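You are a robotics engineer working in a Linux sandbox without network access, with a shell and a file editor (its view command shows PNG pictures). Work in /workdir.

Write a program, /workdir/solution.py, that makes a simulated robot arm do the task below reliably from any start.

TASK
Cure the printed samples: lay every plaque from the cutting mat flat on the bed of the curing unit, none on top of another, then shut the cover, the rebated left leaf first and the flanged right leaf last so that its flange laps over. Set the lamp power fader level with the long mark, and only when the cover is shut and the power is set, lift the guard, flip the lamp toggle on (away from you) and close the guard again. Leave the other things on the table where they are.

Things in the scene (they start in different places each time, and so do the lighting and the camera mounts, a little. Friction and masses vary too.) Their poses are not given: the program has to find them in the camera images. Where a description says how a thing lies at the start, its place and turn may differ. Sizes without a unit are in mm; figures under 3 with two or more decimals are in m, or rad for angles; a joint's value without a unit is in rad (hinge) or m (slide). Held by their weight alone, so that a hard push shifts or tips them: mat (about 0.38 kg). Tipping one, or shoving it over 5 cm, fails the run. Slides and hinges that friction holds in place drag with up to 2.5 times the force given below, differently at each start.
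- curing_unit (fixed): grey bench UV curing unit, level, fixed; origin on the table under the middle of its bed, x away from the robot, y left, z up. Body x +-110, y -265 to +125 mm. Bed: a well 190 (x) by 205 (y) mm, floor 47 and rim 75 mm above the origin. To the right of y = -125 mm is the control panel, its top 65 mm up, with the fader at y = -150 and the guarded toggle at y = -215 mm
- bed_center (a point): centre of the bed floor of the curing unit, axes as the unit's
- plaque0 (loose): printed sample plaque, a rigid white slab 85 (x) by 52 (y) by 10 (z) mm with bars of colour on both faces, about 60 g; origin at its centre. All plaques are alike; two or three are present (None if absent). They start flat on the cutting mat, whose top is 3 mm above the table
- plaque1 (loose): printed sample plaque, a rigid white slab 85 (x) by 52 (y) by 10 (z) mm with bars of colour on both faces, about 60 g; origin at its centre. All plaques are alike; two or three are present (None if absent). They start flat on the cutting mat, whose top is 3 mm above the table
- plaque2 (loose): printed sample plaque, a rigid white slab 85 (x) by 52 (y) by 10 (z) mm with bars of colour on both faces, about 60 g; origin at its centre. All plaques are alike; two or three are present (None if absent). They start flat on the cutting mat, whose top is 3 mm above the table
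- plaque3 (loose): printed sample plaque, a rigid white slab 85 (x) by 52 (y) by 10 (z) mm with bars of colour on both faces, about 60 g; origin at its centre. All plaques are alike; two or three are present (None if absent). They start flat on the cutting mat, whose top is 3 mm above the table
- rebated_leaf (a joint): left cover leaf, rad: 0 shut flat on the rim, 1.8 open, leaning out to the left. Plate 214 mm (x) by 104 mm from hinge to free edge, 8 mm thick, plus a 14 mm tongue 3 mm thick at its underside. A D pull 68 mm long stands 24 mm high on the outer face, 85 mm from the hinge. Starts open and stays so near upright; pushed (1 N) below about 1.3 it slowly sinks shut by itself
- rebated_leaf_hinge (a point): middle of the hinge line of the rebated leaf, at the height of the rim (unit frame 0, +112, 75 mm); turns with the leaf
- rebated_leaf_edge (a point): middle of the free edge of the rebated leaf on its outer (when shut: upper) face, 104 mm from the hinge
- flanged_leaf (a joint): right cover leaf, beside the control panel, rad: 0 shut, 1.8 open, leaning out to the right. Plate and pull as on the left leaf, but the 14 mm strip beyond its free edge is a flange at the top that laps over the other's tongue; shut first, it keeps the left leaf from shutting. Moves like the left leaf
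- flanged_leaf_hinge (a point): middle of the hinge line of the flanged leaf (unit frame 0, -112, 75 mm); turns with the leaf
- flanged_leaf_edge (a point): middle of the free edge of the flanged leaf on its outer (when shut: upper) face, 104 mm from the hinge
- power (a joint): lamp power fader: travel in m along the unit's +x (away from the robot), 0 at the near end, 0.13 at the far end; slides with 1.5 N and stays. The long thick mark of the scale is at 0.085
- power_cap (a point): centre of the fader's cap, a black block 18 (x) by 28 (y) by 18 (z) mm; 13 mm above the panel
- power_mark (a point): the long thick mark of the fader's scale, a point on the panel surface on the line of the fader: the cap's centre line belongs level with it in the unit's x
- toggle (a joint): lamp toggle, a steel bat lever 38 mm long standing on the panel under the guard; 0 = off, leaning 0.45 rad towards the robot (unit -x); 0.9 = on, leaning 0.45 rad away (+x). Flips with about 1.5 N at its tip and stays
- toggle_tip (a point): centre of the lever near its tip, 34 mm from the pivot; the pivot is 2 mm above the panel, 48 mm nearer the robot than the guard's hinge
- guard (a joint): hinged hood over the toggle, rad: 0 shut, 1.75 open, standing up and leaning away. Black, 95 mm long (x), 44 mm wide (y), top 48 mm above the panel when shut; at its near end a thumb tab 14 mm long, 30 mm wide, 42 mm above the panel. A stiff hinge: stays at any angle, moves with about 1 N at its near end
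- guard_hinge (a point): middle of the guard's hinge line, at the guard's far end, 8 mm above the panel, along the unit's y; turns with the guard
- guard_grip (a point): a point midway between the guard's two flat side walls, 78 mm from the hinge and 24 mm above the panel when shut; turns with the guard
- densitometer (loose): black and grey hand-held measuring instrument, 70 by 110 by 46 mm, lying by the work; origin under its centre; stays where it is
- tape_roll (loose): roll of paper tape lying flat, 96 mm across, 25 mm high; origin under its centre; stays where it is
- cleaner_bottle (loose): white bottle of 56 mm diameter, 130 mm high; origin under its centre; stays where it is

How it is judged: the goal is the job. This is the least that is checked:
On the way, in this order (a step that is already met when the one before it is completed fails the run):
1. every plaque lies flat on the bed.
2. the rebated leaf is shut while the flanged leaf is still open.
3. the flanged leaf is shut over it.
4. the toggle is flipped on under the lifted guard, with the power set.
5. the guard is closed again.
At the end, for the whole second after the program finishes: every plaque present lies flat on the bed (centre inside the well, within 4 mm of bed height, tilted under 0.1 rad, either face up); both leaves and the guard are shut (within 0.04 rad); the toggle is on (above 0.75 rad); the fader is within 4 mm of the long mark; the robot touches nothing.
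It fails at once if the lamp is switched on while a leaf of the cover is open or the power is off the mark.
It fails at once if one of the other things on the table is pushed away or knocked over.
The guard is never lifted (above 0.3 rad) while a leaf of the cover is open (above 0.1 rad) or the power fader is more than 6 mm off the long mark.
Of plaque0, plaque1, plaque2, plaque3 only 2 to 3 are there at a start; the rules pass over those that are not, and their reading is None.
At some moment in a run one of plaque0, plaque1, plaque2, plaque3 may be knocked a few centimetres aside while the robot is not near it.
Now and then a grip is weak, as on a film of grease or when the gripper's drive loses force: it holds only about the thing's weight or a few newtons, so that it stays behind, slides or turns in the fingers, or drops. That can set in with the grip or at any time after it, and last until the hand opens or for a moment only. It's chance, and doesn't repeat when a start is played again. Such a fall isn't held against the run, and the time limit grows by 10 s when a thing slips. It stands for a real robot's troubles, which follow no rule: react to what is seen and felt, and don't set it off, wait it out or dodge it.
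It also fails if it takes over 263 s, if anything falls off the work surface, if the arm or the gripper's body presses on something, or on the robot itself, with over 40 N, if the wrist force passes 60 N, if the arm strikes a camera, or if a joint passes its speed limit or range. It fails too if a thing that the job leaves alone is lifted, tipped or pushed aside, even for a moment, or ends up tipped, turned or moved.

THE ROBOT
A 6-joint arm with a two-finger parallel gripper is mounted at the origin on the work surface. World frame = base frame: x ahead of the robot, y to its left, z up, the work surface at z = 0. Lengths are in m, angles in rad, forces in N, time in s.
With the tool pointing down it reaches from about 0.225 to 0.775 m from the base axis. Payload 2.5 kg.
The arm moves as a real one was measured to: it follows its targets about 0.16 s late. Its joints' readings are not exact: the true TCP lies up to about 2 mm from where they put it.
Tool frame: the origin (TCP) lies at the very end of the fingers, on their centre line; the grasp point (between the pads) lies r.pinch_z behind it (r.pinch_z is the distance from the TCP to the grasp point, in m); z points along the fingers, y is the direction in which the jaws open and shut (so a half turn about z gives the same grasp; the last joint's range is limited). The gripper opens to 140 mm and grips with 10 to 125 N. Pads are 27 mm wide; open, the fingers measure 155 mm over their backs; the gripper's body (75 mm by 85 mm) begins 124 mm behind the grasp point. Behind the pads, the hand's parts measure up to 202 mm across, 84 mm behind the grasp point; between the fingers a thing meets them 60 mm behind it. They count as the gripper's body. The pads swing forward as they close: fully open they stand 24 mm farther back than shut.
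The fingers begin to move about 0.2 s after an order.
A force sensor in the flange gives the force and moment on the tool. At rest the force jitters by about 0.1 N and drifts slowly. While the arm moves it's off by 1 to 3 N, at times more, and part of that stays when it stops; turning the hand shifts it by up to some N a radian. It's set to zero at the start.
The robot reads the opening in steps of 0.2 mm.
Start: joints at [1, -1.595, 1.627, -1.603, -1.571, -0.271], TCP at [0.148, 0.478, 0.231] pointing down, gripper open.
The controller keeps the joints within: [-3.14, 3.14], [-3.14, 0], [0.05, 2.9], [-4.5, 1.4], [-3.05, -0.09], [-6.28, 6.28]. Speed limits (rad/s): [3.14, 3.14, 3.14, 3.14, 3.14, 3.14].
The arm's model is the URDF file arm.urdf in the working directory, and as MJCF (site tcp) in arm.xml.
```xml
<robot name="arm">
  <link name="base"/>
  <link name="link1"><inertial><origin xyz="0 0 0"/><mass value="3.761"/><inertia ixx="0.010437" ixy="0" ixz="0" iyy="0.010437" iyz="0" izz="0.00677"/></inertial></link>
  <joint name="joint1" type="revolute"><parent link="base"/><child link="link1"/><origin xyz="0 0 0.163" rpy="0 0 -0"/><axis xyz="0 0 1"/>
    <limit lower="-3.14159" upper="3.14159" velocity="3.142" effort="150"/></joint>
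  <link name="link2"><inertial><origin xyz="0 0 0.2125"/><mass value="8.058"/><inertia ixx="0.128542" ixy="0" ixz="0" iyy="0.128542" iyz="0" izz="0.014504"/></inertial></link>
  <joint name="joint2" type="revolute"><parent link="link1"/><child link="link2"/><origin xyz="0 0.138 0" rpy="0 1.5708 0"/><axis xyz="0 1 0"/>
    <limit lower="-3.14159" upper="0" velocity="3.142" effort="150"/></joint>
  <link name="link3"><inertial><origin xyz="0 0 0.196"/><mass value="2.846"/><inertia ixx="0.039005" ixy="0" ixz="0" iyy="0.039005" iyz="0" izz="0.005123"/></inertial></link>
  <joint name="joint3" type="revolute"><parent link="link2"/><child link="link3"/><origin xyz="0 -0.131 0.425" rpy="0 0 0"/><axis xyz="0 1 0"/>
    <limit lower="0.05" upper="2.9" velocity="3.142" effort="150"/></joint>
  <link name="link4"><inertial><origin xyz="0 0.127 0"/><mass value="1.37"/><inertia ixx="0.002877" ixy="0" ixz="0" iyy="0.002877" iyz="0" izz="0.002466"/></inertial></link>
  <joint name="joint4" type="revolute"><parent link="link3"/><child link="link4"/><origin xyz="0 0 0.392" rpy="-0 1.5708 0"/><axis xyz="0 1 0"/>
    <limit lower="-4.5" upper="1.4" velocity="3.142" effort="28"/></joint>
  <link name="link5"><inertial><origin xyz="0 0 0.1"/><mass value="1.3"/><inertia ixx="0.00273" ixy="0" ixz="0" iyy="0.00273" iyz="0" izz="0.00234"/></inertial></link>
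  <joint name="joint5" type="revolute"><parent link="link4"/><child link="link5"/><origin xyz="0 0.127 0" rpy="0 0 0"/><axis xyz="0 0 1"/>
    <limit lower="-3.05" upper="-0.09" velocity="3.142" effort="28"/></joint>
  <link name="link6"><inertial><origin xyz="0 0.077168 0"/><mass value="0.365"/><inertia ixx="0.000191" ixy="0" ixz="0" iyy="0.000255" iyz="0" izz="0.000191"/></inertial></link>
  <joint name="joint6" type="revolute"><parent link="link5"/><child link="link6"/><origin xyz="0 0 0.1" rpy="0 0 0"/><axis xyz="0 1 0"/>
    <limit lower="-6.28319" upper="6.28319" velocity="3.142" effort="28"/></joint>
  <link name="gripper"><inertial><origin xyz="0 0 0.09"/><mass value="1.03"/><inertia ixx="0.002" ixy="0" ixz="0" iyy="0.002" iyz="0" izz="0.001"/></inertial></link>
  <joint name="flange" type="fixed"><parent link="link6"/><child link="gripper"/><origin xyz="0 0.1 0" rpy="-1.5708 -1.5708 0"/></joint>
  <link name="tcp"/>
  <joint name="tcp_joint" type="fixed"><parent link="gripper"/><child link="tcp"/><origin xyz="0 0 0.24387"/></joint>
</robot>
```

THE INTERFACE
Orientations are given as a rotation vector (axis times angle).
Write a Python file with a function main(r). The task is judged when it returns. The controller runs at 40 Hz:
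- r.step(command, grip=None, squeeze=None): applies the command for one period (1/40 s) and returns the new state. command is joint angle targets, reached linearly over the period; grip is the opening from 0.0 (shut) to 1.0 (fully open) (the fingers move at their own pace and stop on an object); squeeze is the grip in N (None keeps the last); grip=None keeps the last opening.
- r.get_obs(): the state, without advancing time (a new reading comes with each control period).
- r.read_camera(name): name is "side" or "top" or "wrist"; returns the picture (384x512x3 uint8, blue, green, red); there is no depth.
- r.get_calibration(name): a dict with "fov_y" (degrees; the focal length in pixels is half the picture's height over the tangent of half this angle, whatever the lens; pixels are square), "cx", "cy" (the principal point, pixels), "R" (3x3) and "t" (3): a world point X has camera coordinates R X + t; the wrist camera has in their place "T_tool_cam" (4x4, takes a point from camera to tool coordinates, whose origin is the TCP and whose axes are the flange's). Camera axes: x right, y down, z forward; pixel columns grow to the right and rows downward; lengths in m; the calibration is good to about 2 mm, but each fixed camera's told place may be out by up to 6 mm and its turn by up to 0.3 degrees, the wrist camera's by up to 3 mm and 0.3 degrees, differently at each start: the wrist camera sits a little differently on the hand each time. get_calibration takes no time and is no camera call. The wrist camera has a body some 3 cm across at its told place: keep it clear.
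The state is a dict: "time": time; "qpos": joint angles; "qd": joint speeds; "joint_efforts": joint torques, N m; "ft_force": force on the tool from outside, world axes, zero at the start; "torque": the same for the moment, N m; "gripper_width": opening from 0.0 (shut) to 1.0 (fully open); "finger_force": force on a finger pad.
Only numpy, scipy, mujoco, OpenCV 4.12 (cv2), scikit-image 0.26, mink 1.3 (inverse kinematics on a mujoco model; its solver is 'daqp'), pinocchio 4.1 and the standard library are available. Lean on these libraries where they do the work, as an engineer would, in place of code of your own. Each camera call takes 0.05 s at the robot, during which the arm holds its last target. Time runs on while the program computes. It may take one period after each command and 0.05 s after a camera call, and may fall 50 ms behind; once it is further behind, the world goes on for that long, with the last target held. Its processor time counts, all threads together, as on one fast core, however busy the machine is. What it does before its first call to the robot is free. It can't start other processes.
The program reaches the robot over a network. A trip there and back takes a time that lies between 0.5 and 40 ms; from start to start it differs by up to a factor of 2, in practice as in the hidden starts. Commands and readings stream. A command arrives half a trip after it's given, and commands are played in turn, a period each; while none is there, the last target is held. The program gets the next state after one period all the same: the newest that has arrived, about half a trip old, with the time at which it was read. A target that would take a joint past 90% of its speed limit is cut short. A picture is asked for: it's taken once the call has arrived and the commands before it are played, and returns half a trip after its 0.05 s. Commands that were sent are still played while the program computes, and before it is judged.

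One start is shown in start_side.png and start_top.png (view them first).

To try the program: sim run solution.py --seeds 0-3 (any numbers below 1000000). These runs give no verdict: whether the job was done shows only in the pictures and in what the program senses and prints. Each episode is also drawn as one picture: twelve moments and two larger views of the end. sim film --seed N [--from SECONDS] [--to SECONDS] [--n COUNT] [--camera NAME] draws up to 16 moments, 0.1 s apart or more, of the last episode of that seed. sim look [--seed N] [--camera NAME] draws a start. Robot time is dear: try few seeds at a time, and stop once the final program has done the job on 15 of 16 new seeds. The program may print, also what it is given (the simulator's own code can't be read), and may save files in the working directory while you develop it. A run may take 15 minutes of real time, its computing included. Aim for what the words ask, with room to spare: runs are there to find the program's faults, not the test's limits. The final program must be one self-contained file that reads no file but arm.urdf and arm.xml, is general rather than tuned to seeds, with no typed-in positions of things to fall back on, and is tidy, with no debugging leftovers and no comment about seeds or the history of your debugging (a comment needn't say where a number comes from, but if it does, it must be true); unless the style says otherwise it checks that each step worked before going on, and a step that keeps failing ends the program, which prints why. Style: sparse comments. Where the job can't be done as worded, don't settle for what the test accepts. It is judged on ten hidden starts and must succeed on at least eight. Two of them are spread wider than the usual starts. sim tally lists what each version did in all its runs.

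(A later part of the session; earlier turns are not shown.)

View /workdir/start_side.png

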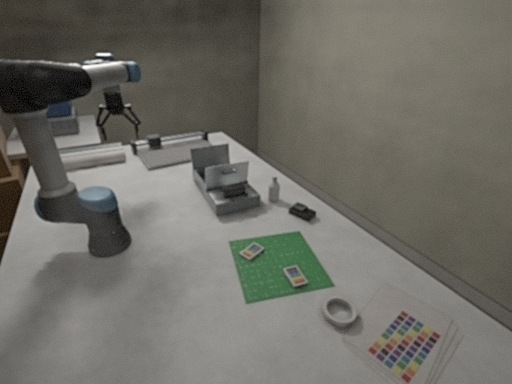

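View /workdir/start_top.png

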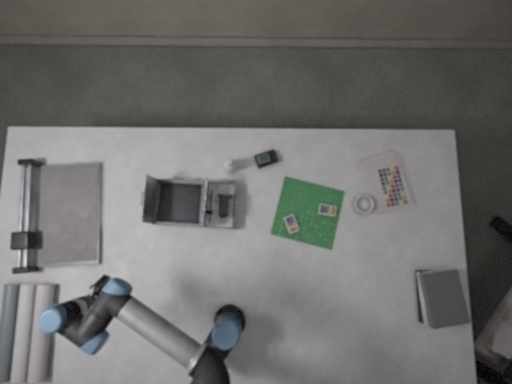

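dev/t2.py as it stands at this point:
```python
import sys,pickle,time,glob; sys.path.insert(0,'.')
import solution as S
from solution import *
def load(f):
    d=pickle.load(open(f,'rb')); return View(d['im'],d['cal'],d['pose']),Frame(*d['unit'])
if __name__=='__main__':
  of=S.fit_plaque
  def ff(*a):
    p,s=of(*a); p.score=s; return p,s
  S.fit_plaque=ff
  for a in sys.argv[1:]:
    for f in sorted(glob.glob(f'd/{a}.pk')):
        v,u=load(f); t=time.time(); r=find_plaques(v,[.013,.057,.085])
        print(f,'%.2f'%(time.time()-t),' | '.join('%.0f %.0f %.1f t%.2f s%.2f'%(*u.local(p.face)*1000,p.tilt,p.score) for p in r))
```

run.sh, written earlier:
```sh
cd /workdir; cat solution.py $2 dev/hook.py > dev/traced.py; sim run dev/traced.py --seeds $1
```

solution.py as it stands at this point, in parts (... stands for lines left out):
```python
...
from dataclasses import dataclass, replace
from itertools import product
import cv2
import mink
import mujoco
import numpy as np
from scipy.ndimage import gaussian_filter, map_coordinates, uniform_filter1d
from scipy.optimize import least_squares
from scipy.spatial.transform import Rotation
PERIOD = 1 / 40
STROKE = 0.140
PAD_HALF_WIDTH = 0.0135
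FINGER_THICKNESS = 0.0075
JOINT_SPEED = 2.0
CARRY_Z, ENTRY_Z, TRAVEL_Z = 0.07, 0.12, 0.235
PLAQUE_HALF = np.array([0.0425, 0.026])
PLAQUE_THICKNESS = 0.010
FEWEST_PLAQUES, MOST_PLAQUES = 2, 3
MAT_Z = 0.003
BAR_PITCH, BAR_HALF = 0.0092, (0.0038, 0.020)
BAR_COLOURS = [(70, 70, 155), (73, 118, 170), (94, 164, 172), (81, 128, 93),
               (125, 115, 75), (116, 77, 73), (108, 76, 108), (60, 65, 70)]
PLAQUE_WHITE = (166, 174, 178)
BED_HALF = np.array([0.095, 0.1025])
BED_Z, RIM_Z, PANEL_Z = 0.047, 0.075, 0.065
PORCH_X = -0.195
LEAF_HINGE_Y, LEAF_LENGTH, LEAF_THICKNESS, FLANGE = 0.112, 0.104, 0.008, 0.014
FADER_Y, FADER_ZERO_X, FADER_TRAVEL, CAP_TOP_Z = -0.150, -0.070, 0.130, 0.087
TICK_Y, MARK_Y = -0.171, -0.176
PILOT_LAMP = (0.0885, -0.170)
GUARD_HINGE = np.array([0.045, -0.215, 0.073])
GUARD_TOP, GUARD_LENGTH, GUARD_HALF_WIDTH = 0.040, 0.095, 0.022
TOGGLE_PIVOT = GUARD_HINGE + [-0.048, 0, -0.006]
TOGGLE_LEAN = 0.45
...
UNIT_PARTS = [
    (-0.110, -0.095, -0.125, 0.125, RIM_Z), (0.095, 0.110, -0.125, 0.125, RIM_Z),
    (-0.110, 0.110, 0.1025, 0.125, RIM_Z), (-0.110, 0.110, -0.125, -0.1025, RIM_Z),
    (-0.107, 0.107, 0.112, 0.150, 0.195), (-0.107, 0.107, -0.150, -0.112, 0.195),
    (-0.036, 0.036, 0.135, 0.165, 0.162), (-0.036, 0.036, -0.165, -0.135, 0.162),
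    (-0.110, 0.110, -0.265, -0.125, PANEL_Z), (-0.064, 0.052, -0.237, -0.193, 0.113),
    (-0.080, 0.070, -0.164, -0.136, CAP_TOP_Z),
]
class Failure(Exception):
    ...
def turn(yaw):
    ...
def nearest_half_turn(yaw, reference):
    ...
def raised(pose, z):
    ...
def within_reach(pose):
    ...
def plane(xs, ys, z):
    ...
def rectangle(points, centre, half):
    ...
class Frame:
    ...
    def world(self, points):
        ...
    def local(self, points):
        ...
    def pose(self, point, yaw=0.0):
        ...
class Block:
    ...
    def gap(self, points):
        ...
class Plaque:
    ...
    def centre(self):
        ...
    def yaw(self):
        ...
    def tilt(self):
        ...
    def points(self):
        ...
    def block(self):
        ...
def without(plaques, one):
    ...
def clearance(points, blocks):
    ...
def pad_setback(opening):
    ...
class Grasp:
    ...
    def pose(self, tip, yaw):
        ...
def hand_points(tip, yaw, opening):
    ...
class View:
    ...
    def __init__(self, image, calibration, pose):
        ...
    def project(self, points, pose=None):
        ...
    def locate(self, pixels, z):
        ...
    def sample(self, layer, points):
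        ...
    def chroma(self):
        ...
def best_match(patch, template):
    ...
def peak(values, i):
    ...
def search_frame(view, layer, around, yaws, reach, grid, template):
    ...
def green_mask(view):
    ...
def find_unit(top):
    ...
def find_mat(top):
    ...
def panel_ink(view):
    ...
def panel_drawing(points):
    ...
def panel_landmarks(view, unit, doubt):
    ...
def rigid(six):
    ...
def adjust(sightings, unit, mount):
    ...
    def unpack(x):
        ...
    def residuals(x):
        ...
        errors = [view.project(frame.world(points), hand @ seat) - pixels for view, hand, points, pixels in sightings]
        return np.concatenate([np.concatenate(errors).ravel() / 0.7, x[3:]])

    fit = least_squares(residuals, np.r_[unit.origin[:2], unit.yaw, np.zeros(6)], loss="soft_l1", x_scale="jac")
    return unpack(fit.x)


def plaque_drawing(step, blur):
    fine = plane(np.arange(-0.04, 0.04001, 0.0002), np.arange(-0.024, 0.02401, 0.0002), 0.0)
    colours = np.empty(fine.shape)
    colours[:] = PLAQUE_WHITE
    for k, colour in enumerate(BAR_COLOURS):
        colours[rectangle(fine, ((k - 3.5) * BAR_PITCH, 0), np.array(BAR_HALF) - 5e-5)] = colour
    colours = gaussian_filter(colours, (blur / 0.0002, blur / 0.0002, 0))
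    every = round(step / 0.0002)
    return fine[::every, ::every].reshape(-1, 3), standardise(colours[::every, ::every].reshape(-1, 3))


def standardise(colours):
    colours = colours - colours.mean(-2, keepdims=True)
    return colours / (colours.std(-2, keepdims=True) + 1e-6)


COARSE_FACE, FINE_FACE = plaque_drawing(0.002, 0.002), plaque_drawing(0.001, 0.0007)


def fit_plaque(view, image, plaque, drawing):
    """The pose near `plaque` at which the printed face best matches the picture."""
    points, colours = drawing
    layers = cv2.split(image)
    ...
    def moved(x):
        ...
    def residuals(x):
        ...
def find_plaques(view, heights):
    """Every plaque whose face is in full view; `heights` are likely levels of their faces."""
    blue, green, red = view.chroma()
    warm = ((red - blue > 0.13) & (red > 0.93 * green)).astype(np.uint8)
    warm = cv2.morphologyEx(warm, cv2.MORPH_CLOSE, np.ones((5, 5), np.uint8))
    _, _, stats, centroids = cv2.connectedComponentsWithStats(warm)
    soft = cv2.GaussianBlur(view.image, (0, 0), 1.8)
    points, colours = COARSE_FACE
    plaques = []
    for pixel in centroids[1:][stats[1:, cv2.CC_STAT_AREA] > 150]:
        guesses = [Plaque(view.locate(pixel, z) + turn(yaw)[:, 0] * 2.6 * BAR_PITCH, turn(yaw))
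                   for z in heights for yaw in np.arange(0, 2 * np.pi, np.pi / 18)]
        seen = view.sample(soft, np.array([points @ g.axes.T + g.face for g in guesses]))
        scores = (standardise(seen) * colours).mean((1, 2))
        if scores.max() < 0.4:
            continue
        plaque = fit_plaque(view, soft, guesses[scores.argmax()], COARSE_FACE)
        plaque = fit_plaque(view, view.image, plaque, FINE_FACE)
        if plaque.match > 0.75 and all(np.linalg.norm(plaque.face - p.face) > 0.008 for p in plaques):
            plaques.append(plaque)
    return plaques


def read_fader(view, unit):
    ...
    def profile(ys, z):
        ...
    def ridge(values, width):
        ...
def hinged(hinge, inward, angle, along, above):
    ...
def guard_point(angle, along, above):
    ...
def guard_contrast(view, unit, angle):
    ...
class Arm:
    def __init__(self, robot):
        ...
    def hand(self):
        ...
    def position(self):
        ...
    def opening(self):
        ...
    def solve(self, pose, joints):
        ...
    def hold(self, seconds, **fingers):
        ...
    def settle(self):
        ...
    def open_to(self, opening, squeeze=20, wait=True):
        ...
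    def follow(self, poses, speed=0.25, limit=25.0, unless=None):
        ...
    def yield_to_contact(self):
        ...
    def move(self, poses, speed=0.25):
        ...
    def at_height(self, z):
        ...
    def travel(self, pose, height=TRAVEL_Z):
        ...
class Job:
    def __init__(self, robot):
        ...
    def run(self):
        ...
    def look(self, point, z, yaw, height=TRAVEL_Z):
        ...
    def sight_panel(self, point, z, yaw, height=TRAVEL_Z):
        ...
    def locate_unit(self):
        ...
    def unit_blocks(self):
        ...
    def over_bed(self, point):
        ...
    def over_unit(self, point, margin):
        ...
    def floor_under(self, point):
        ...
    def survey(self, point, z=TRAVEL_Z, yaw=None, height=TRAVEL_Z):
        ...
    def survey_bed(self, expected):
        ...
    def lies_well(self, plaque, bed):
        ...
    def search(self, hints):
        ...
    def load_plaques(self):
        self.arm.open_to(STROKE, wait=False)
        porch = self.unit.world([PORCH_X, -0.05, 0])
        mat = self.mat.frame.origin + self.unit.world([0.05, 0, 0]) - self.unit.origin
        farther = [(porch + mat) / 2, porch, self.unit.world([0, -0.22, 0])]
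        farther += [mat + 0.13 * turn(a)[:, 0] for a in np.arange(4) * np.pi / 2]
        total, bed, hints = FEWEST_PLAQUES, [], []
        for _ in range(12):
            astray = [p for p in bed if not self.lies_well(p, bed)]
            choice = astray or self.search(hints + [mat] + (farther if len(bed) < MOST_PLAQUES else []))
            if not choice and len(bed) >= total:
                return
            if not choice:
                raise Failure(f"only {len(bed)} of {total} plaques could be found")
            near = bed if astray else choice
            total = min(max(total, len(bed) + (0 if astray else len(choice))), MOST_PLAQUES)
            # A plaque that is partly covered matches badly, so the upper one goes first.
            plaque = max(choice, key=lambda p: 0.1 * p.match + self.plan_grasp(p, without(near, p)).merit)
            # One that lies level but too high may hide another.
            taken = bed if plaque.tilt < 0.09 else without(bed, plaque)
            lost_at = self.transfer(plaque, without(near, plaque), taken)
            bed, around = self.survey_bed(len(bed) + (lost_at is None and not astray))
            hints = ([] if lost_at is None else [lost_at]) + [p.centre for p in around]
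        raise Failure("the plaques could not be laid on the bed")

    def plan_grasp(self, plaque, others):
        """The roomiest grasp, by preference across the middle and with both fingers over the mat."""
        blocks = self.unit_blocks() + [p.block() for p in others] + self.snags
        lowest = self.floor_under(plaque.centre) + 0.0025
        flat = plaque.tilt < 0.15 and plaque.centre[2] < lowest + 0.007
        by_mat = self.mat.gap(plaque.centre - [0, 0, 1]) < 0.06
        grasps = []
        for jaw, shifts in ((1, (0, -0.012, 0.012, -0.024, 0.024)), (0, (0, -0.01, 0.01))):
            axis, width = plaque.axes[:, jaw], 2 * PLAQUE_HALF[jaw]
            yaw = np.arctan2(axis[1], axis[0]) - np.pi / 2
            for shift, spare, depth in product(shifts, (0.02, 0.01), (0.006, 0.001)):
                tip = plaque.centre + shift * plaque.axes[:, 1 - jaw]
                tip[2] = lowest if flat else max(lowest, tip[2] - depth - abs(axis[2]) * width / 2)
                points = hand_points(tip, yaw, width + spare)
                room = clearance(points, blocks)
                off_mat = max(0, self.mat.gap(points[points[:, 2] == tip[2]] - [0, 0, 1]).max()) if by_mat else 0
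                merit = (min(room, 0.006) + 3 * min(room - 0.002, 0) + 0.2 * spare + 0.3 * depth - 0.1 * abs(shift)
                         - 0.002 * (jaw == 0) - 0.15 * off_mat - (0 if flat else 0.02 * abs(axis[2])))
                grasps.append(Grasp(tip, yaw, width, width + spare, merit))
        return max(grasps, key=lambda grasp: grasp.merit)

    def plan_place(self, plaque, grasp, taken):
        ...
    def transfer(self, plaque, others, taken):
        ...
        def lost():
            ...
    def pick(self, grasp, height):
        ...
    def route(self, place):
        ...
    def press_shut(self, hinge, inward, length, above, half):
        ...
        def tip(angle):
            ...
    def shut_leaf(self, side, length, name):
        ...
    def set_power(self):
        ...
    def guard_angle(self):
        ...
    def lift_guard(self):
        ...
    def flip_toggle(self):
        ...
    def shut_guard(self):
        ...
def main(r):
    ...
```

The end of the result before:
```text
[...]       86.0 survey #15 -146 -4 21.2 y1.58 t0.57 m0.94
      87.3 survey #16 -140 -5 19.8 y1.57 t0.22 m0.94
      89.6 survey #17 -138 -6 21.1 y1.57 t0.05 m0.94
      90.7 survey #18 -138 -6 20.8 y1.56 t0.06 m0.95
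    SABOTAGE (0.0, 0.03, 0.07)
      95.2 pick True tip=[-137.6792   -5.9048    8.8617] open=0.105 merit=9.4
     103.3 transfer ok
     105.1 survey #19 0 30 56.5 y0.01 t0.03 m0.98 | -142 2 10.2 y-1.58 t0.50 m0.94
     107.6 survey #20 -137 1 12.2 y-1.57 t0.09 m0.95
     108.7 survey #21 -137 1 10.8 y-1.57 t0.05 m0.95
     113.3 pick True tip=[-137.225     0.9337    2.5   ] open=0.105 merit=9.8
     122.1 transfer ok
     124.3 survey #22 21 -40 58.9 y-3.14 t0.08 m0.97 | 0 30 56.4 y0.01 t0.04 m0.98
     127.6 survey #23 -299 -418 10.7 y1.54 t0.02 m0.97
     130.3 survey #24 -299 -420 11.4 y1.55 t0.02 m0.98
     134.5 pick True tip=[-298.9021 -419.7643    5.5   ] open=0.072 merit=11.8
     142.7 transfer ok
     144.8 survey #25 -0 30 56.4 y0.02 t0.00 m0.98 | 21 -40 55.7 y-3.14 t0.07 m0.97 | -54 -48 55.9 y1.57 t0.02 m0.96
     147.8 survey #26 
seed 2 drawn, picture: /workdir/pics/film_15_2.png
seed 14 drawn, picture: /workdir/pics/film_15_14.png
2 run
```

```bash
cd /workdir; python3 - <<'E'
import pickle,cv2,numpy as np
o=[]
for n in ['3336_08','3336_09','3336_13','7681_14','7681_16','7681_19']:
    o.append(cv2.resize(pickle.load(open(f'd/{n}.pk','rb'))['im'][:280,60:460],None,fx=1.6,fy=1.6,interpolation=cv2.INTER_CUBIC))
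cv2.imwrite('m.png',np.vstack([np.hstack(o[:3]),np.hstack(o[3:])]))
E
mkdir -p hard; cp d/3336_0[89].pk d/3336_1[0-3].pk d/3336_2[5-7].pk d/7681_1[4-9].pk d/6402_1[12].pk hard/
```

View /workdir/m.png

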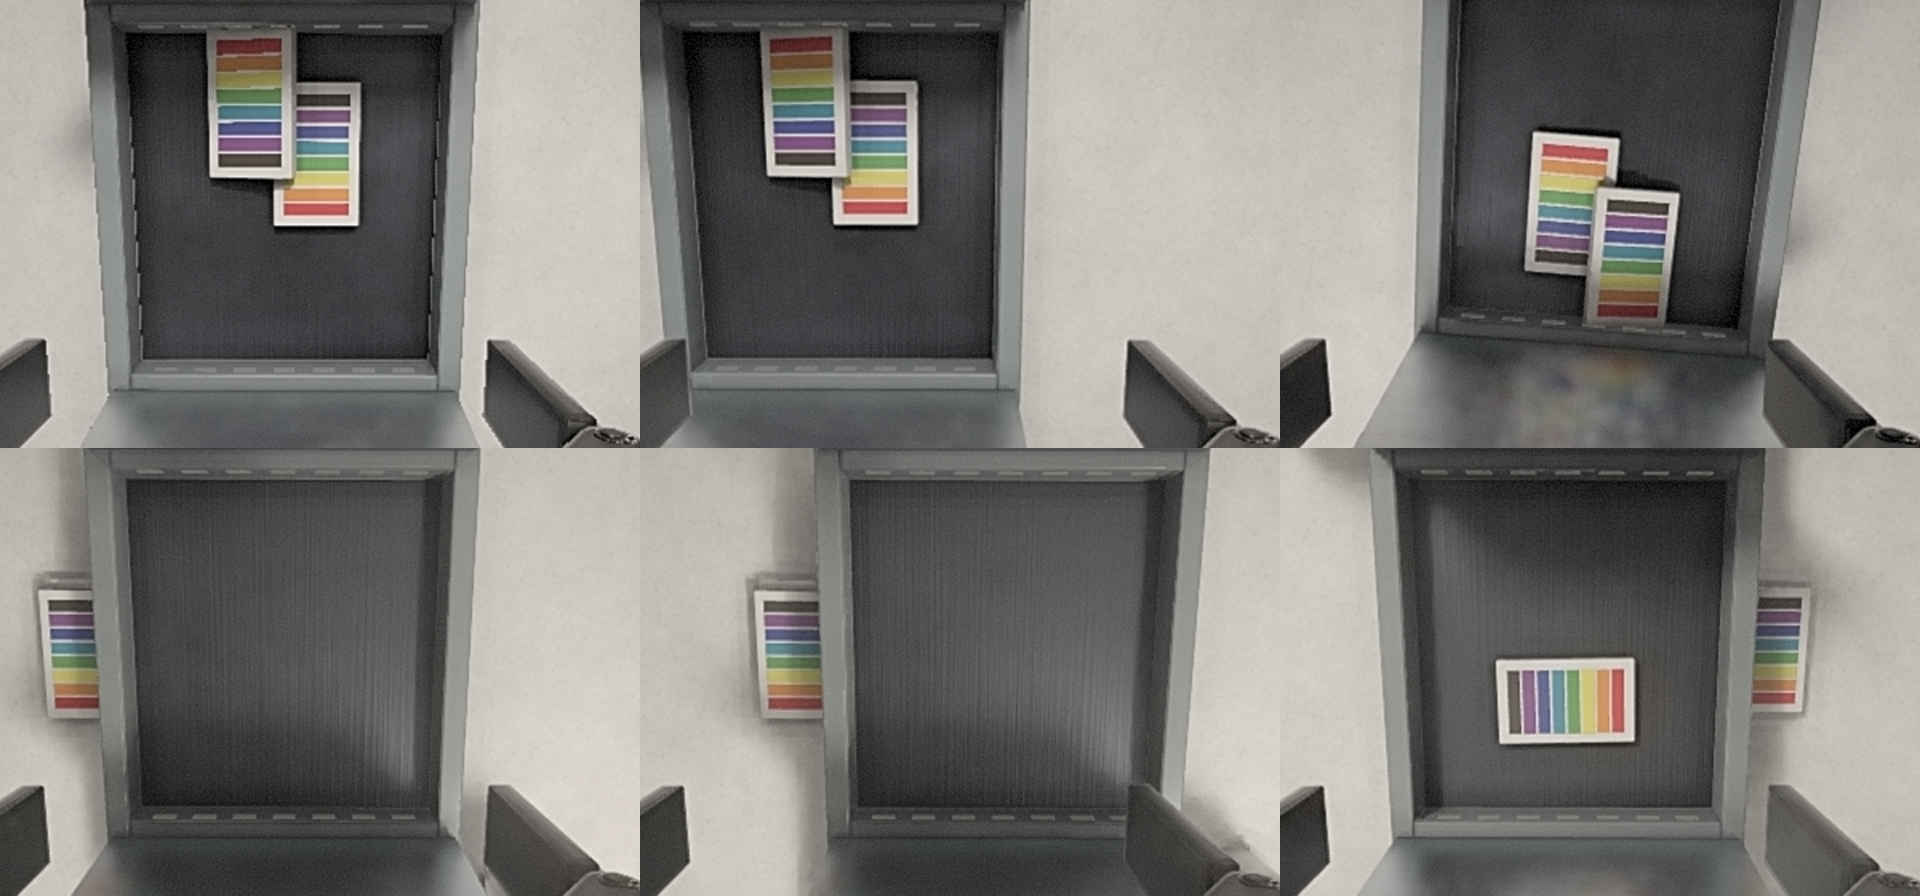

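```bash
cd /workdir; cat > dev/t6.py <<'E'
import sys; sys.path.insert(0,'dev')
from t2 import *
of=S.fit_plaque
def ff(v,im,p,d):
    q=of(v,im,p,d); print('   ',u.local(p.face).round(4),round(p.yaw,2),'->',u.local(q.face).round(4),round(q.yaw,2),round(q.tilt,2),round(q.match,2)); return q
S.fit_plaque=ff
for f in sys.argv[1:]:
    v,u=load(f); print(f)
    b,g,r=v.chroma(); warm=((r-b>0.13)&(r>0.93*g)).astype('u1'); warm=cv2.morphologyEx(warm,cv2.MORPH_CLOSE,np.ones((5,5),'u1')); print(cv2.connectedComponentsWithStats(warm)[2][1:].tolist())
    find_plaques(v,[.013,.057,.085])
E
python3 dev/t6.py hard/3336_08.pk hard/3336_09.pk hard/3336_13.pk
```

```text
hard/3336_08.pk
[[196, 24, 40, 30, 1108], [238, 109, 40, 25, 936]]
    [0.0193 0.031  0.057 ] 1.4 -> [0.0216 0.0308 0.055 ] 1.47 0.57 0.85
    [0.0216 0.0308 0.055 ] 1.47 -> [0.0216 0.0305 0.059 ] 1.47 0.59 0.85
hard/3336_09.pk
[[141, 23, 39, 30, 1053], [187, 108, 40, 25, 945]]
    [0.0191 0.0317 0.057 ] 1.4 -> [0.019  0.0314 0.0557] 1.44 0.36 0.88
    [0.019  0.0314 0.0557] 1.44 -> [0.0193 0.0312 0.0572] 1.44 0.36 0.88
hard/3336_13.pk
[[224, 90, 41, 28, 976], [259, 173, 38, 25, 856]]
    [0.019  0.0309 0.057 ] 1.4 -> [0.021  0.031  0.0547] 1.46 0.52 0.88
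    [0.021  0.031  0.0547] 1.46 -> [0.0211 0.0307 0.057 ] 1.47 0.53 0.89
```

```bash
cd /workdir; cat > dev/t7.py <<'E'
import sys; sys.path.insert(0,'dev')
from t2 import *
np.set_printoptions(precision=2,suppress=True,linewidth=220)
v,u=load('hard/3336_09.pk'); b,g,r=v.chroma(); warm=((r-b>0.13)&(r>0.93*g)).astype('u1'); warm=cv2.morphologyEx(warm,cv2.MORPH_CLOSE,np.ones((5,5),'u1'))
soft = cv2.GaussianBlur(v.image, (0, 0), 1.8); points,colours=COARSE_FACE
for pixel in cv2.connectedComponentsWithStats(warm)[3][1:]:
    guesses = [Plaque(v.locate(pixel, z) + turn(yaw)[:, 0] * 2.6 * BAR_PITCH, turn(yaw)) for z in [.013,.057,.085] for yaw in np.arange(0, 2 * np.pi, np.pi / 18)]
    seen = v.sample(soft, np.array([points @ g.axes.T + g.face for g in guesses]))
    sc=(standardise(seen) * colours).mean((1, 2)); print(pixel,sc.reshape(3,-1).max(1))
    p=fit_plaque(v,soft,guesses[sc.argmax()],COARSE_FACE); q=fit_plaque(v,v.image,p,FINE_FACE); print(u.local(q.face)*1000,q.tilt,q.match)
E
python3 dev/t7.py
```

```text
[160.54  37.21] [0.37 0.33 0.34]
[-9.26 91.26 40.64] 0.5679059888282447 0.5033978147652225
[206.44 120.39] [0.63 0.74 0.36]
[19.25 31.21 57.18] 0.35967827987738715 0.8761458319912155
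```

```bash
cd /workdir; python3 - <<'E'
s=open('solution.py').read()
def rep(a,b):
    global s
    assert s.count(a)==1,a
    s=s.replace(a,b)
rep('''def plaque_drawing(step, blur):
''','''def hues(colours):
    return colours - colours.mean(-1, keepdims=True)


def plaque_drawing(step, blur, convert):
''')
rep("standardise(colours[::every, ::every].reshape(-1, 3))","standardise(convert(colours[::every, ::every].reshape(-1, 3)))")
rep("COARSE_FACE, FINE_FACE = plaque_drawing(0.002, 0.002), plaque_drawing(0.001, 0.0007)","COARSE_FACE, FINE_FACE = plaque_drawing(0.002, 0.002, hues), plaque_drawing(0.001, 0.0007, np.array)")
rep("soft = cv2.GaussianBlur(view.image, (0, 0), 1.8)","soft = hues(cv2.GaussianBlur(view.image, (0, 0), 1.8))")
open('solution.py','w').write(s)
E
python3 dev/t6.py hard/*.pk | grep -v '^\[\['
```

```text
hard/3336_08.pk
    [-0.0239  0.0607  0.057 ] -1.75 -> [-0.0222  0.0603  0.0613] -1.68 0.26 1.0
    [-0.0222  0.0603  0.0613] -1.68 -> [-0.022   0.06    0.0649] -1.69 0.27 0.95
    [0.0193 0.031  0.057 ] 1.4 -> [0.0201 0.0306 0.0595] 1.4 0.42 0.98
    [0.0201 0.0306 0.0595] 1.4 -> [0.0209 0.0305 0.0593] 1.46 0.54 0.85
hard/3336_09.pk
    [-0.0255  0.0612  0.057 ] -1.75 -> [-0.0231  0.0606  0.0624] -1.68 0.28 1.0
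    [-0.0231  0.0606  0.0624] -1.68 -> [-0.0228  0.0605  0.0641] -1.68 0.28 0.95
    [0.0191 0.0317 0.057 ] 1.4 -> [0.0193 0.0313 0.0578] 1.42 0.34 0.99
    [0.0193 0.0313 0.0578] 1.42 -> [0.019  0.0312 0.0577] 1.44 0.31 0.88
hard/3336_10.pk
    [-0.0241  0.0602  0.057 ] -1.75 -> [-0.0229  0.0597  0.0612] -1.68 0.26 1.0
    [-0.0229  0.0597  0.0612] -1.68 -> [-0.0231  0.0594  0.0627] -1.68 0.25 0.95
    [0.0192 0.0301 0.057 ] 1.4 -> [0.0199 0.0301 0.0595] 1.4 0.34 0.98
    [0.0199 0.0301 0.0595] 1.4 -> [0.0211 0.0301 0.0587] 1.47 0.48 0.89
hard/3336_11.pk
    [0.0188 0.0307 0.057 ] 1.4 -> [0.0197 0.0305 0.0584] 1.41 0.4 0.98
    [0.0197 0.0305 0.0584] 1.41 -> [0.0207 0.0305 0.0572] 1.47 0.51 0.89
    [-0.025   0.0609  0.057 ] -1.75 -> [-0.0234  0.0605  0.0603] -1.68 0.28 0.99
    [-0.0234  0.0605  0.0603] -1.68 -> [-0.0232  0.06    0.063 ] -1.68 0.27 0.95
hard/3336_12.pk
    [0.0193 0.0304 0.057 ] 1.4 -> [0.0204 0.0307 0.0559] 1.41 0.38 0.98
    [0.0204 0.0307 0.0559] 1.41 -> [0.0219 0.0308 0.0541] 1.48 0.49 0.89
    [-0.0241  0.0614  0.057 ] -1.75 -> [-0.0228  0.0605  0.0604] -1.68 0.27 0.99
    [-0.0228  0.0605  0.0604] -1.68 -> [-0.0227  0.0599  0.0628] -1.68 0.28 0.95
hard/3336_13.pk
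    [0.019  0.0309 0.057 ] 1.4 -> [0.0199 0.0307 0.0585] 1.4 0.4 0.98
    [0.0199 0.0307 0.0585] 1.4 -> [0.0211 0.0307 0.057 ] 1.47 0.52 0.89
    [-0.0249  0.0612  0.057 ] -1.75 -> [-0.0232  0.0606  0.0608] -1.68 0.27 0.99
    [-0.0232  0.0606  0.0608] -1.68 -> [-0.023   0.0601  0.0635] -1.68 0.28 0.95
hard/3336_25.pk
    [-0.025   0.0609  0.057 ] -1.75 -> [-0.023   0.0607  0.0625] -1.68 0.27 1.0
    [-0.023   0.0607  0.0625] -1.68 -> [-0.0229  0.0606  0.0634] -1.68 0.26 0.96
    [0.0213 0.0307 0.057 ] 1.4 -> [0.0212 0.0302 0.0549] 1.43 0.36 0.99
    [0.0212 0.0302 0.0549] 1.43 -> [0.0209 0.0303 0.0575] 1.45 0.36 0.9
hard/3336_26.pk
    [-0.0244  0.061   0.057 ] -1.75 -> [-0.0227  0.0605  0.0614] -1.68 0.27 1.0
    [-0.0227  0.0605  0.0614] -1.68 -> [-0.0226  0.0602  0.0636] -1.68 0.26 0.96
    [0.0216 0.0304 0.057 ] 1.4 -> [0.0217 0.03   0.0586] 1.42 0.33 0.99
    [0.0217 0.03   0.0586] 1.42 -> [0.0215 0.0298 0.0591] 1.45 0.37 0.9
hard/3336_27.pk
    [0.0218 0.0307 0.057 ] 1.4 -> [0.021  0.0303 0.0577] 1.43 0.29 0.99
    [0.021  0.0303 0.0577] 1.43 -> [0.0207 0.0302 0.0579] 1.45 0.26 0.91
    [-0.0246  0.0614  0.057 ] -1.75 -> [-0.0229  0.0608  0.0616] -1.68 0.26 0.99
    [-0.0229  0.0608  0.0616] -1.68 -> [-0.0224  0.0605  0.064 ] -1.68 0.26 0.95
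hard/6402_11.pk
    [ 0.0455 -0.0257  0.057 ] -1.4 -> [ 0.0438 -0.0258  0.0607] -1.43 0.1 1.0
    [ 0.0438 -0.0258  0.0607] -1.43 -> [ 0.0436 -0.0258  0.0628] -1.42 0.13 0.98
    [0.0478 0.0578 0.013 ] 1.75 -> [0.0441 0.0486 0.0525] 1.76 0.65 0.96
    [0.0441 0.0486 0.0525] 1.76 -> [0.0444 0.0495 0.0492] 1.75 0.58 0.89
    [-0.0574  0.0575  0.057 ] -1.4 -> [-0.0578  0.0585  0.0518] -1.38 0.02 0.99
    [-0.0578  0.0585  0.0518] -1.38 -> [-0.0571  0.0572  0.0583] -1.37 0.01 0.95
hard/6402_12.pk
    [ 0.0447 -0.025   0.057 ] -1.4 -> [ 0.0438 -0.0255  0.0615] -1.42 0.09 0.99
    [ 0.0438 -0.0255  0.0615] -1.42 -> [ 0.0439 -0.0257  0.0626] -1.43 0.14 0.97
    [0.0434 0.0612 0.013 ] 1.75 -> [0.0443 0.0535 0.0396] 1.66 0.25 0.93
    [0.0443 0.0535 0.0396] 1.66 -> [0.0442 0.0511 0.0481] 1.66 0.06 0.82
    [-0.0562  0.0586  0.057 ] -1.4 -> [-0.0584  0.0592  0.0511] -1.38 0.02 0.99
    [-0.0584  0.0592  0.0511] -1.38 -> [-0.0565  0.0569  0.0597] -1.38 0.02 0.93
hard/7681_14.pk
    [-0.1442 -0.005   0.013 ] 1.57 -> [-0.1355 -0.0043  0.0222] 1.64 0.12 0.97
    [-0.1355 -0.0043  0.0222] 1.64 -> [-0.1378 -0.0045  0.0201] 1.64 0.04 0.85
hard/7681_15.pk
    [-0.1484 -0.0046  0.013 ] 1.57 -> [-0.1393 -0.0038  0.0204] 1.67 0.19 0.97
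    [-0.1393 -0.0038  0.0204] 1.67 -> [-0.1392 -0.0038  0.0227] 1.65 0.21 0.88
hard/7681_16.pk
    [-0.14   -0.0059  0.013 ] 1.57 -> [-0.1402 -0.005   0.0186] 1.67 0.26 0.99
    [-0.1402 -0.005   0.0186] 1.67 -> [-0.14   -0.005   0.0198] 1.65 0.22 0.94
hard/7681_17.pk
    [-0.1408 -0.0056  0.013 ] 1.75 -> [-0.1375 -0.0056  0.0184] 1.64 0.1 0.98
    [-0.1375 -0.0056  0.0184] 1.64 -> [-0.1377 -0.0056  0.021 ] 1.64 0.05 0.94
hard/7681_18.pk
    [-0.141  -0.0055  0.013 ] 1.75 -> [-0.1377 -0.0058  0.0183] 1.65 0.06 0.99
    [-0.1377 -0.0058  0.0183] 1.65 -> [-0.138  -0.0058  0.0207] 1.64 0.06 0.95
hard/7681_19.pk
    [0.0003 0.0313 0.057 ] 0.17 -> [0.0004 0.0301 0.0561] 0.1 0.04 0.99
    [0.0004 0.0301 0.0561] 0.1 -> [0.0002 0.0301 0.0565] 0.09 0.03 0.98
    [-0.1392  0.0016  0.013 ] -1.4 -> [-0.1357  0.0017  0.0088] -1.49 0.1 0.98
    [-0.1357  0.0017  0.0088] -1.49 -> [-0.1362  0.0018  0.0117] -1.49 0.05 0.83
```

```bash
cd /workdir; python3 - <<'E'
s=open('solution.py').read()
def rep(a,b):
    global s
    assert s.count(a)==1,a
    s=s.replace(a,b)
rep("(0.02, 0.01), (0.006, 0.001))","(0.02, 0.01), (0.002, -0.001))")
rep('''            # A plaque that is partly covered matches badly, so the upper one goes first.
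            plaque = max(choice, key=lambda p: 0.1 * p.match + self.plan_grasp(p, without(near, p)).merit)''','''            # Of two that overlap, the upper one goes first: it also matches the picture better.
            plaque = max(choice, key=lambda p: p.face[2] + 0.2 * p.match + self.plan_grasp(p, without(near, p)).merit)''')
rep("if scores.max() < 0.4:","if scores.max() < 0.5:")
open('solution.py','w').write(s)
E
python3 dev/t2.py '6262_*' '8718_*' '8828_*' | awk '{print $1,$2,gsub(/\|/,"|")+(NF>2)}' | tr '\n' ' ' | head -c 0; bash dev/run.sh 2,14 dev/xs.py | grep -v open_to
```

```text
seed 2: ran (104.77 s, 3.36 s of it while the program computed)
  peaks (forces smoothed over 0.04 s; joint_speed as a share of its limit): {'wrist_N': 8.08, 'joint_speed': 0.49}
  printed:
    tag 3336 rough [0.5297 0.3233 0.    ] -0.14 mat [ 0.4944 -0.1426  0.003 ]
       9.6 locate_unit [0.5233 0.3089 0.    ] -0.109 n=[8, 9, 9] dm=[ 1.3729 -0.6489 -1.5231]
      11.8 survey #3 87 -514 13.1 y2.29 t0.03 m0.98 | -22 -562 12.6 y-2.13 t0.00 m0.98 | -13 -431 10.1 y-0.39 t0.02 m0.97
      14.1 survey #4 88 -513 13.8 y2.29 t0.03 m0.98 | -22 -562 12.8 y-2.13 t0.00 m0.98 | -12 -430 12.2 y-0.39 t0.01 m0.98
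    SABOTAGE (0.018, 0.03, 0.06)
      18.3 pick True tip=[  87.463  -513.3225    5.5   ] open=0.072 merit=10.6
      19.0 follow stopped at [  87.463  -513.3225   18.0558] w=0.0
      19.0 transfer LOST [ 0.0875 -0.5133  0.0178]
      23.6 survey #5 
      26.7 survey #6 88 -514 11.9 y2.29 t0.05 m0.98 | -22 -562 11.6 y-2.13 t0.00 m0.98 | -12 -430 9.7 y-0.39 t0.02 m0.97
      28.9 survey #7 87 -513 13.1 y2.29 t0.00 m0.98 | -22 -562 13.0 y-2.13 t0.00 m0.98 | -12 -430 11.8 y-0.39 t0.01 m0.98
    SABOTAGE (0.018, 0.03, 0.06)
      33.1 pick True tip=[  87.322  -513.3181    5.5   ] open=0.072 merit=10.6
      43.3 transfer ok
      45.2 survey #8 17 30 55.3 y1.58 t0.06 m0.95
      48.1 survey #9 -22 -562 12.6 y-2.13 t0.00 m0.98 | -13 -431 9.9 y-0.39 t0.02 m0.97
      50.4 survey #10 -9 -442 40.3 y-0.46 t0.36 m0.84 | -22 -563 12.8 y-2.13 t0.02 m0.97
      54.7 pick True tip=[ -21.7549 -562.88      5.5   ] open=0.072 merit=10.6
      64.2 transfer ok
      66.2 survey #11 17 30 58.3 y1.58 t0.09 m0.94 | -71 -19 56.6 y-1.57 t0.02 m0.97
      68.8 survey #12 -13 -431 10.2 y-0.39 t0.02 m0.97
      70.5 survey #13 -13 -431 11.8 y-0.39 t0.05 m0.98
    SABOTAGE (-0.082, -0.04, 0.08)
      74.7 pick True tip=[ -13.1183 -431.2254    5.5   ] open=0.072 merit=10.6
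      82.9 transfer ok
      85.0 survey #14 19 31 56.6 y1.67 t0.06 m0.95 | -40 -38 65.7 y0.17 t0.21 m0.98
      86.3 survey #15 19 31 56.7 y1.67 t0.05 m0.95 | -40 -38 65.4 y0.16 t0.21 m0.98
      87.7 survey #16 19 30 57.5 y1.68 t0.04 m0.94 | -40 -39 64.8 y0.16 t0.19 m0.98
      89.0 survey #17 20 30 56.3 y1.67 t0.03 m0.93 | -40 -39 65.1 y0.17 t0.21 m0.98
    SABOTAGE (-0.102, 0.0, 0.078)
      93.5 pick True tip=[-40.8771 -38.5704  60.1187] open=0.062 merit=6.0
      98.1 follow stopped at [-101.8277    0.0502   86.8383] w=49.7
      99.4 transfer ok
     101.7 survey #18 19 31 58.0 y1.67 t0.08 m0.94 | -67 -19 52.8 y-1.55 t0.56 m0.90 | -102 -0 83.8 y1.57 t0.01 m0.98
     103.0 survey #19 19 30 58.5 y1.68 t0.03 m0.94 | -102 -1 85.3 y1.56 t0.03 m0.97
    Stopped: no room is left on the bed.
seed 14: ran (143.9 s, 4.59 s of it while the program computed)
  peaks (forces smoothed over 0.04 s; joint_speed as a share of its limit): {'wrist_N': 24.15, 'joint_speed': 0.42}
  printed:
    tag 7681 rough [0.6327 0.152  0.    ] 0.02 mat [ 0.4484 -0.3609  0.003 ]
      10.6 locate_unit [0.6374 0.1482 0.    ] 0.078 n=[9, 9, 9] dm=[ 0.6773 -0.007  -0.2406]
      13.1 survey #3 -156 -586 11.6 y-2.69 t0.02 m0.98 | -171 -478 12.5 y3.01 t0.00 m0.97 | -299 -418 10.7 y1.54 t0.02 m0.97
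      14.8 survey #4 -157 -586 12.5 y-2.68 t0.01 m0.98 | -172 -478 12.2 y3.01 t0.03 m0.98 | -298 -419 12.5 y1.54 t0.01 m0.98
      19.0 pick True tip=[-171.7947 -478.2366    5.5   ] open=0.072 merit=10.6
      29.2 transfer ok
      31.3 survey #5 44 47 54.8 y1.57 t0.03 m0.98
      34.5 survey #6 -156 -586 11.7 y-2.68 t0.02 m0.98 | -298 -418 10.9 y1.54 t0.02 m0.97
      36.5 survey #7 -156 -586 11.7 y-2.68 t0.05 m0.98
    SABOTAGE (0.041, 0.045, 0.065)
      40.6 pick True tip=[-155.7459 -585.6693    5.5   ] open=0.072 merit=10.6
      50.5 transfer ok
      52.8 survey #8 24 57 67.6 y-1.42 t0.03 m0.97
      54.0 survey #9 24 57 67.9 y-1.42 t0.02 m0.97
      55.5 survey #10 23 56 67.2 y-1.42 t0.02 m0.97
      59.1 survey #11 60 48 50.3 y1.66 t1.08 m0.77 | 23 57 69.1 y-1.42 t0.05 m0.97
      63.6 pick True tip=[26.9461 32.9226 65.5243] open=0.072 merit=-46.0
      69.7 transfer ok
      72.1 survey #12 -43 -47 55.9 y-1.57 t0.01 m0.97 | 43 47 57.8 y1.57 t0.01 m0.98
      75.4 survey #13 -298 -418 11.0 y1.54 t0.02 m0.97
      78.0 survey #14 -299 -420 11.6 y1.55 t0.03 m0.98
    SABOTAGE (-0.14, 0.0, 0.07)
      82.0 pick True tip=[-298.8504 -419.8922    5.5   ] open=0.072 merit=10.6
      88.6 follow stopped at [-139.8891   -0.0092   72.0136] w=50.5
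      90.0 transfer ok
      92.5 survey #15 43 47 56.1 y1.57 t0.04 m0.98 | -139 6 10.2 y1.56 t0.02 m0.85 | -43 -47 57.3 y-1.57 t0.02 m0.97
      93.8 survey #16 44 48 55.3 y1.57 t0.06 m0.98 | -142 7 14.0 y1.57 t0.36 m0.88 | -44 -47 55.6 y-1.57 t0.01 m0.97
      95.2 survey #17 43 47 57.8 y1.57 t0.02 m0.98 | -142 5 10.5 y1.56 t0.29 m0.95 | -44 -48 54.6 y-1.57 t0.05 m0.97
      97.7 survey #18 -44 -48 57.0 y-1.57 t0.02 m0.96 | -139 5 8.4 y1.56 t0.02 m0.95
      98.9 survey #19 -44 -48 57.5 y-1.57 t0.01 m0.96 | -139 5 10.0 y1.56 t0.06 m0.96
    SABOTAGE (0.0, 0.03, 0.07)
     103.6 pick True tip=[-138.6734    4.7552    2.5   ] open=0.105 merit=8.6
     111.7 transfer ok
     113.5 survey #20 -43 -47 56.6 y-1.57 t0.02 m0.97 | -2 30 62.9 y-0.00 t0.17 m0.98
     114.9 survey #21 -43 -47 56.4 y-1.57 t0.01 m0.96 | -2 31 63.1 y0.00 t0.16 m0.98
     116.3 survey #22 -43 -48 56.5 y-1.57 t0.03 m0.97 | -3 30 63.9 y-0.00 t0.18 m0.98
     118.8 survey #23 -3 31 61.0 y0.00 t0.15 m0.98 | -43 -47 57.6 y-1.57 t0.01 m0.97
     122.9 follow stopped at [ 9.9046 30.7148 50.7967] w=72.0
     122.9 pick False tip=[ 9.8151 30.6606 49.5   ] open=0.072 merit=9.4
     122.9 transfer LOST [-0.0021  0.0306  0.0561]
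     125.3 survey #24 -2 31 62.9 y0.00 t0.14 m0.98 | -43 -47 55.6 y-1.57 t0.03 m0.97
     126.7 survey #25 -3 31 64.4 y-0.00 t0.17 m0.97 | -43 -47 56.5 y-1.57 t0.03 m0.97
     129.9 survey #26 
     131.7 survey #27 
     133.4 survey #28 
     135.3 survey #29 -1 31 63.0 y0.00 t0.16 m0.90 | -42 -47 56.9 y-1.57 t0.01 m0.87
     137.5 survey #30 
     139.1 survey #31 
     140.7 survey #32 
     142.3 survey #33 
    Stopped: only 2 of 3 plaques could be found.
seed 2 drawn, picture: /workdir/pics/film_17_2.png
seed 14 drawn, picture: /workdir/pics/film_17_14.png
2 run
Traceback (most recent call last):
  File "/workdir/dev/t2.py", line 13, in <module>
    v,u=load(f); t=time.time(); r=find_plaques(v,[.013,.057,.085])
                                  ~~~~~~~~~~~~^^^^^^^^^^^^^^^^^^^^
  File "/workdir/solution.py", line 399, in find_plaques
    plaque = fit_plaque(view, soft, guesses[scores.argmax()], COARSE_FACE)
  File "/workdir/dev/t2.py", line 9, in ff
    p,s=of(*a); p.score=s; return p,s
    ^^^
TypeError: cannot unpack non-iterable Plaque object
```

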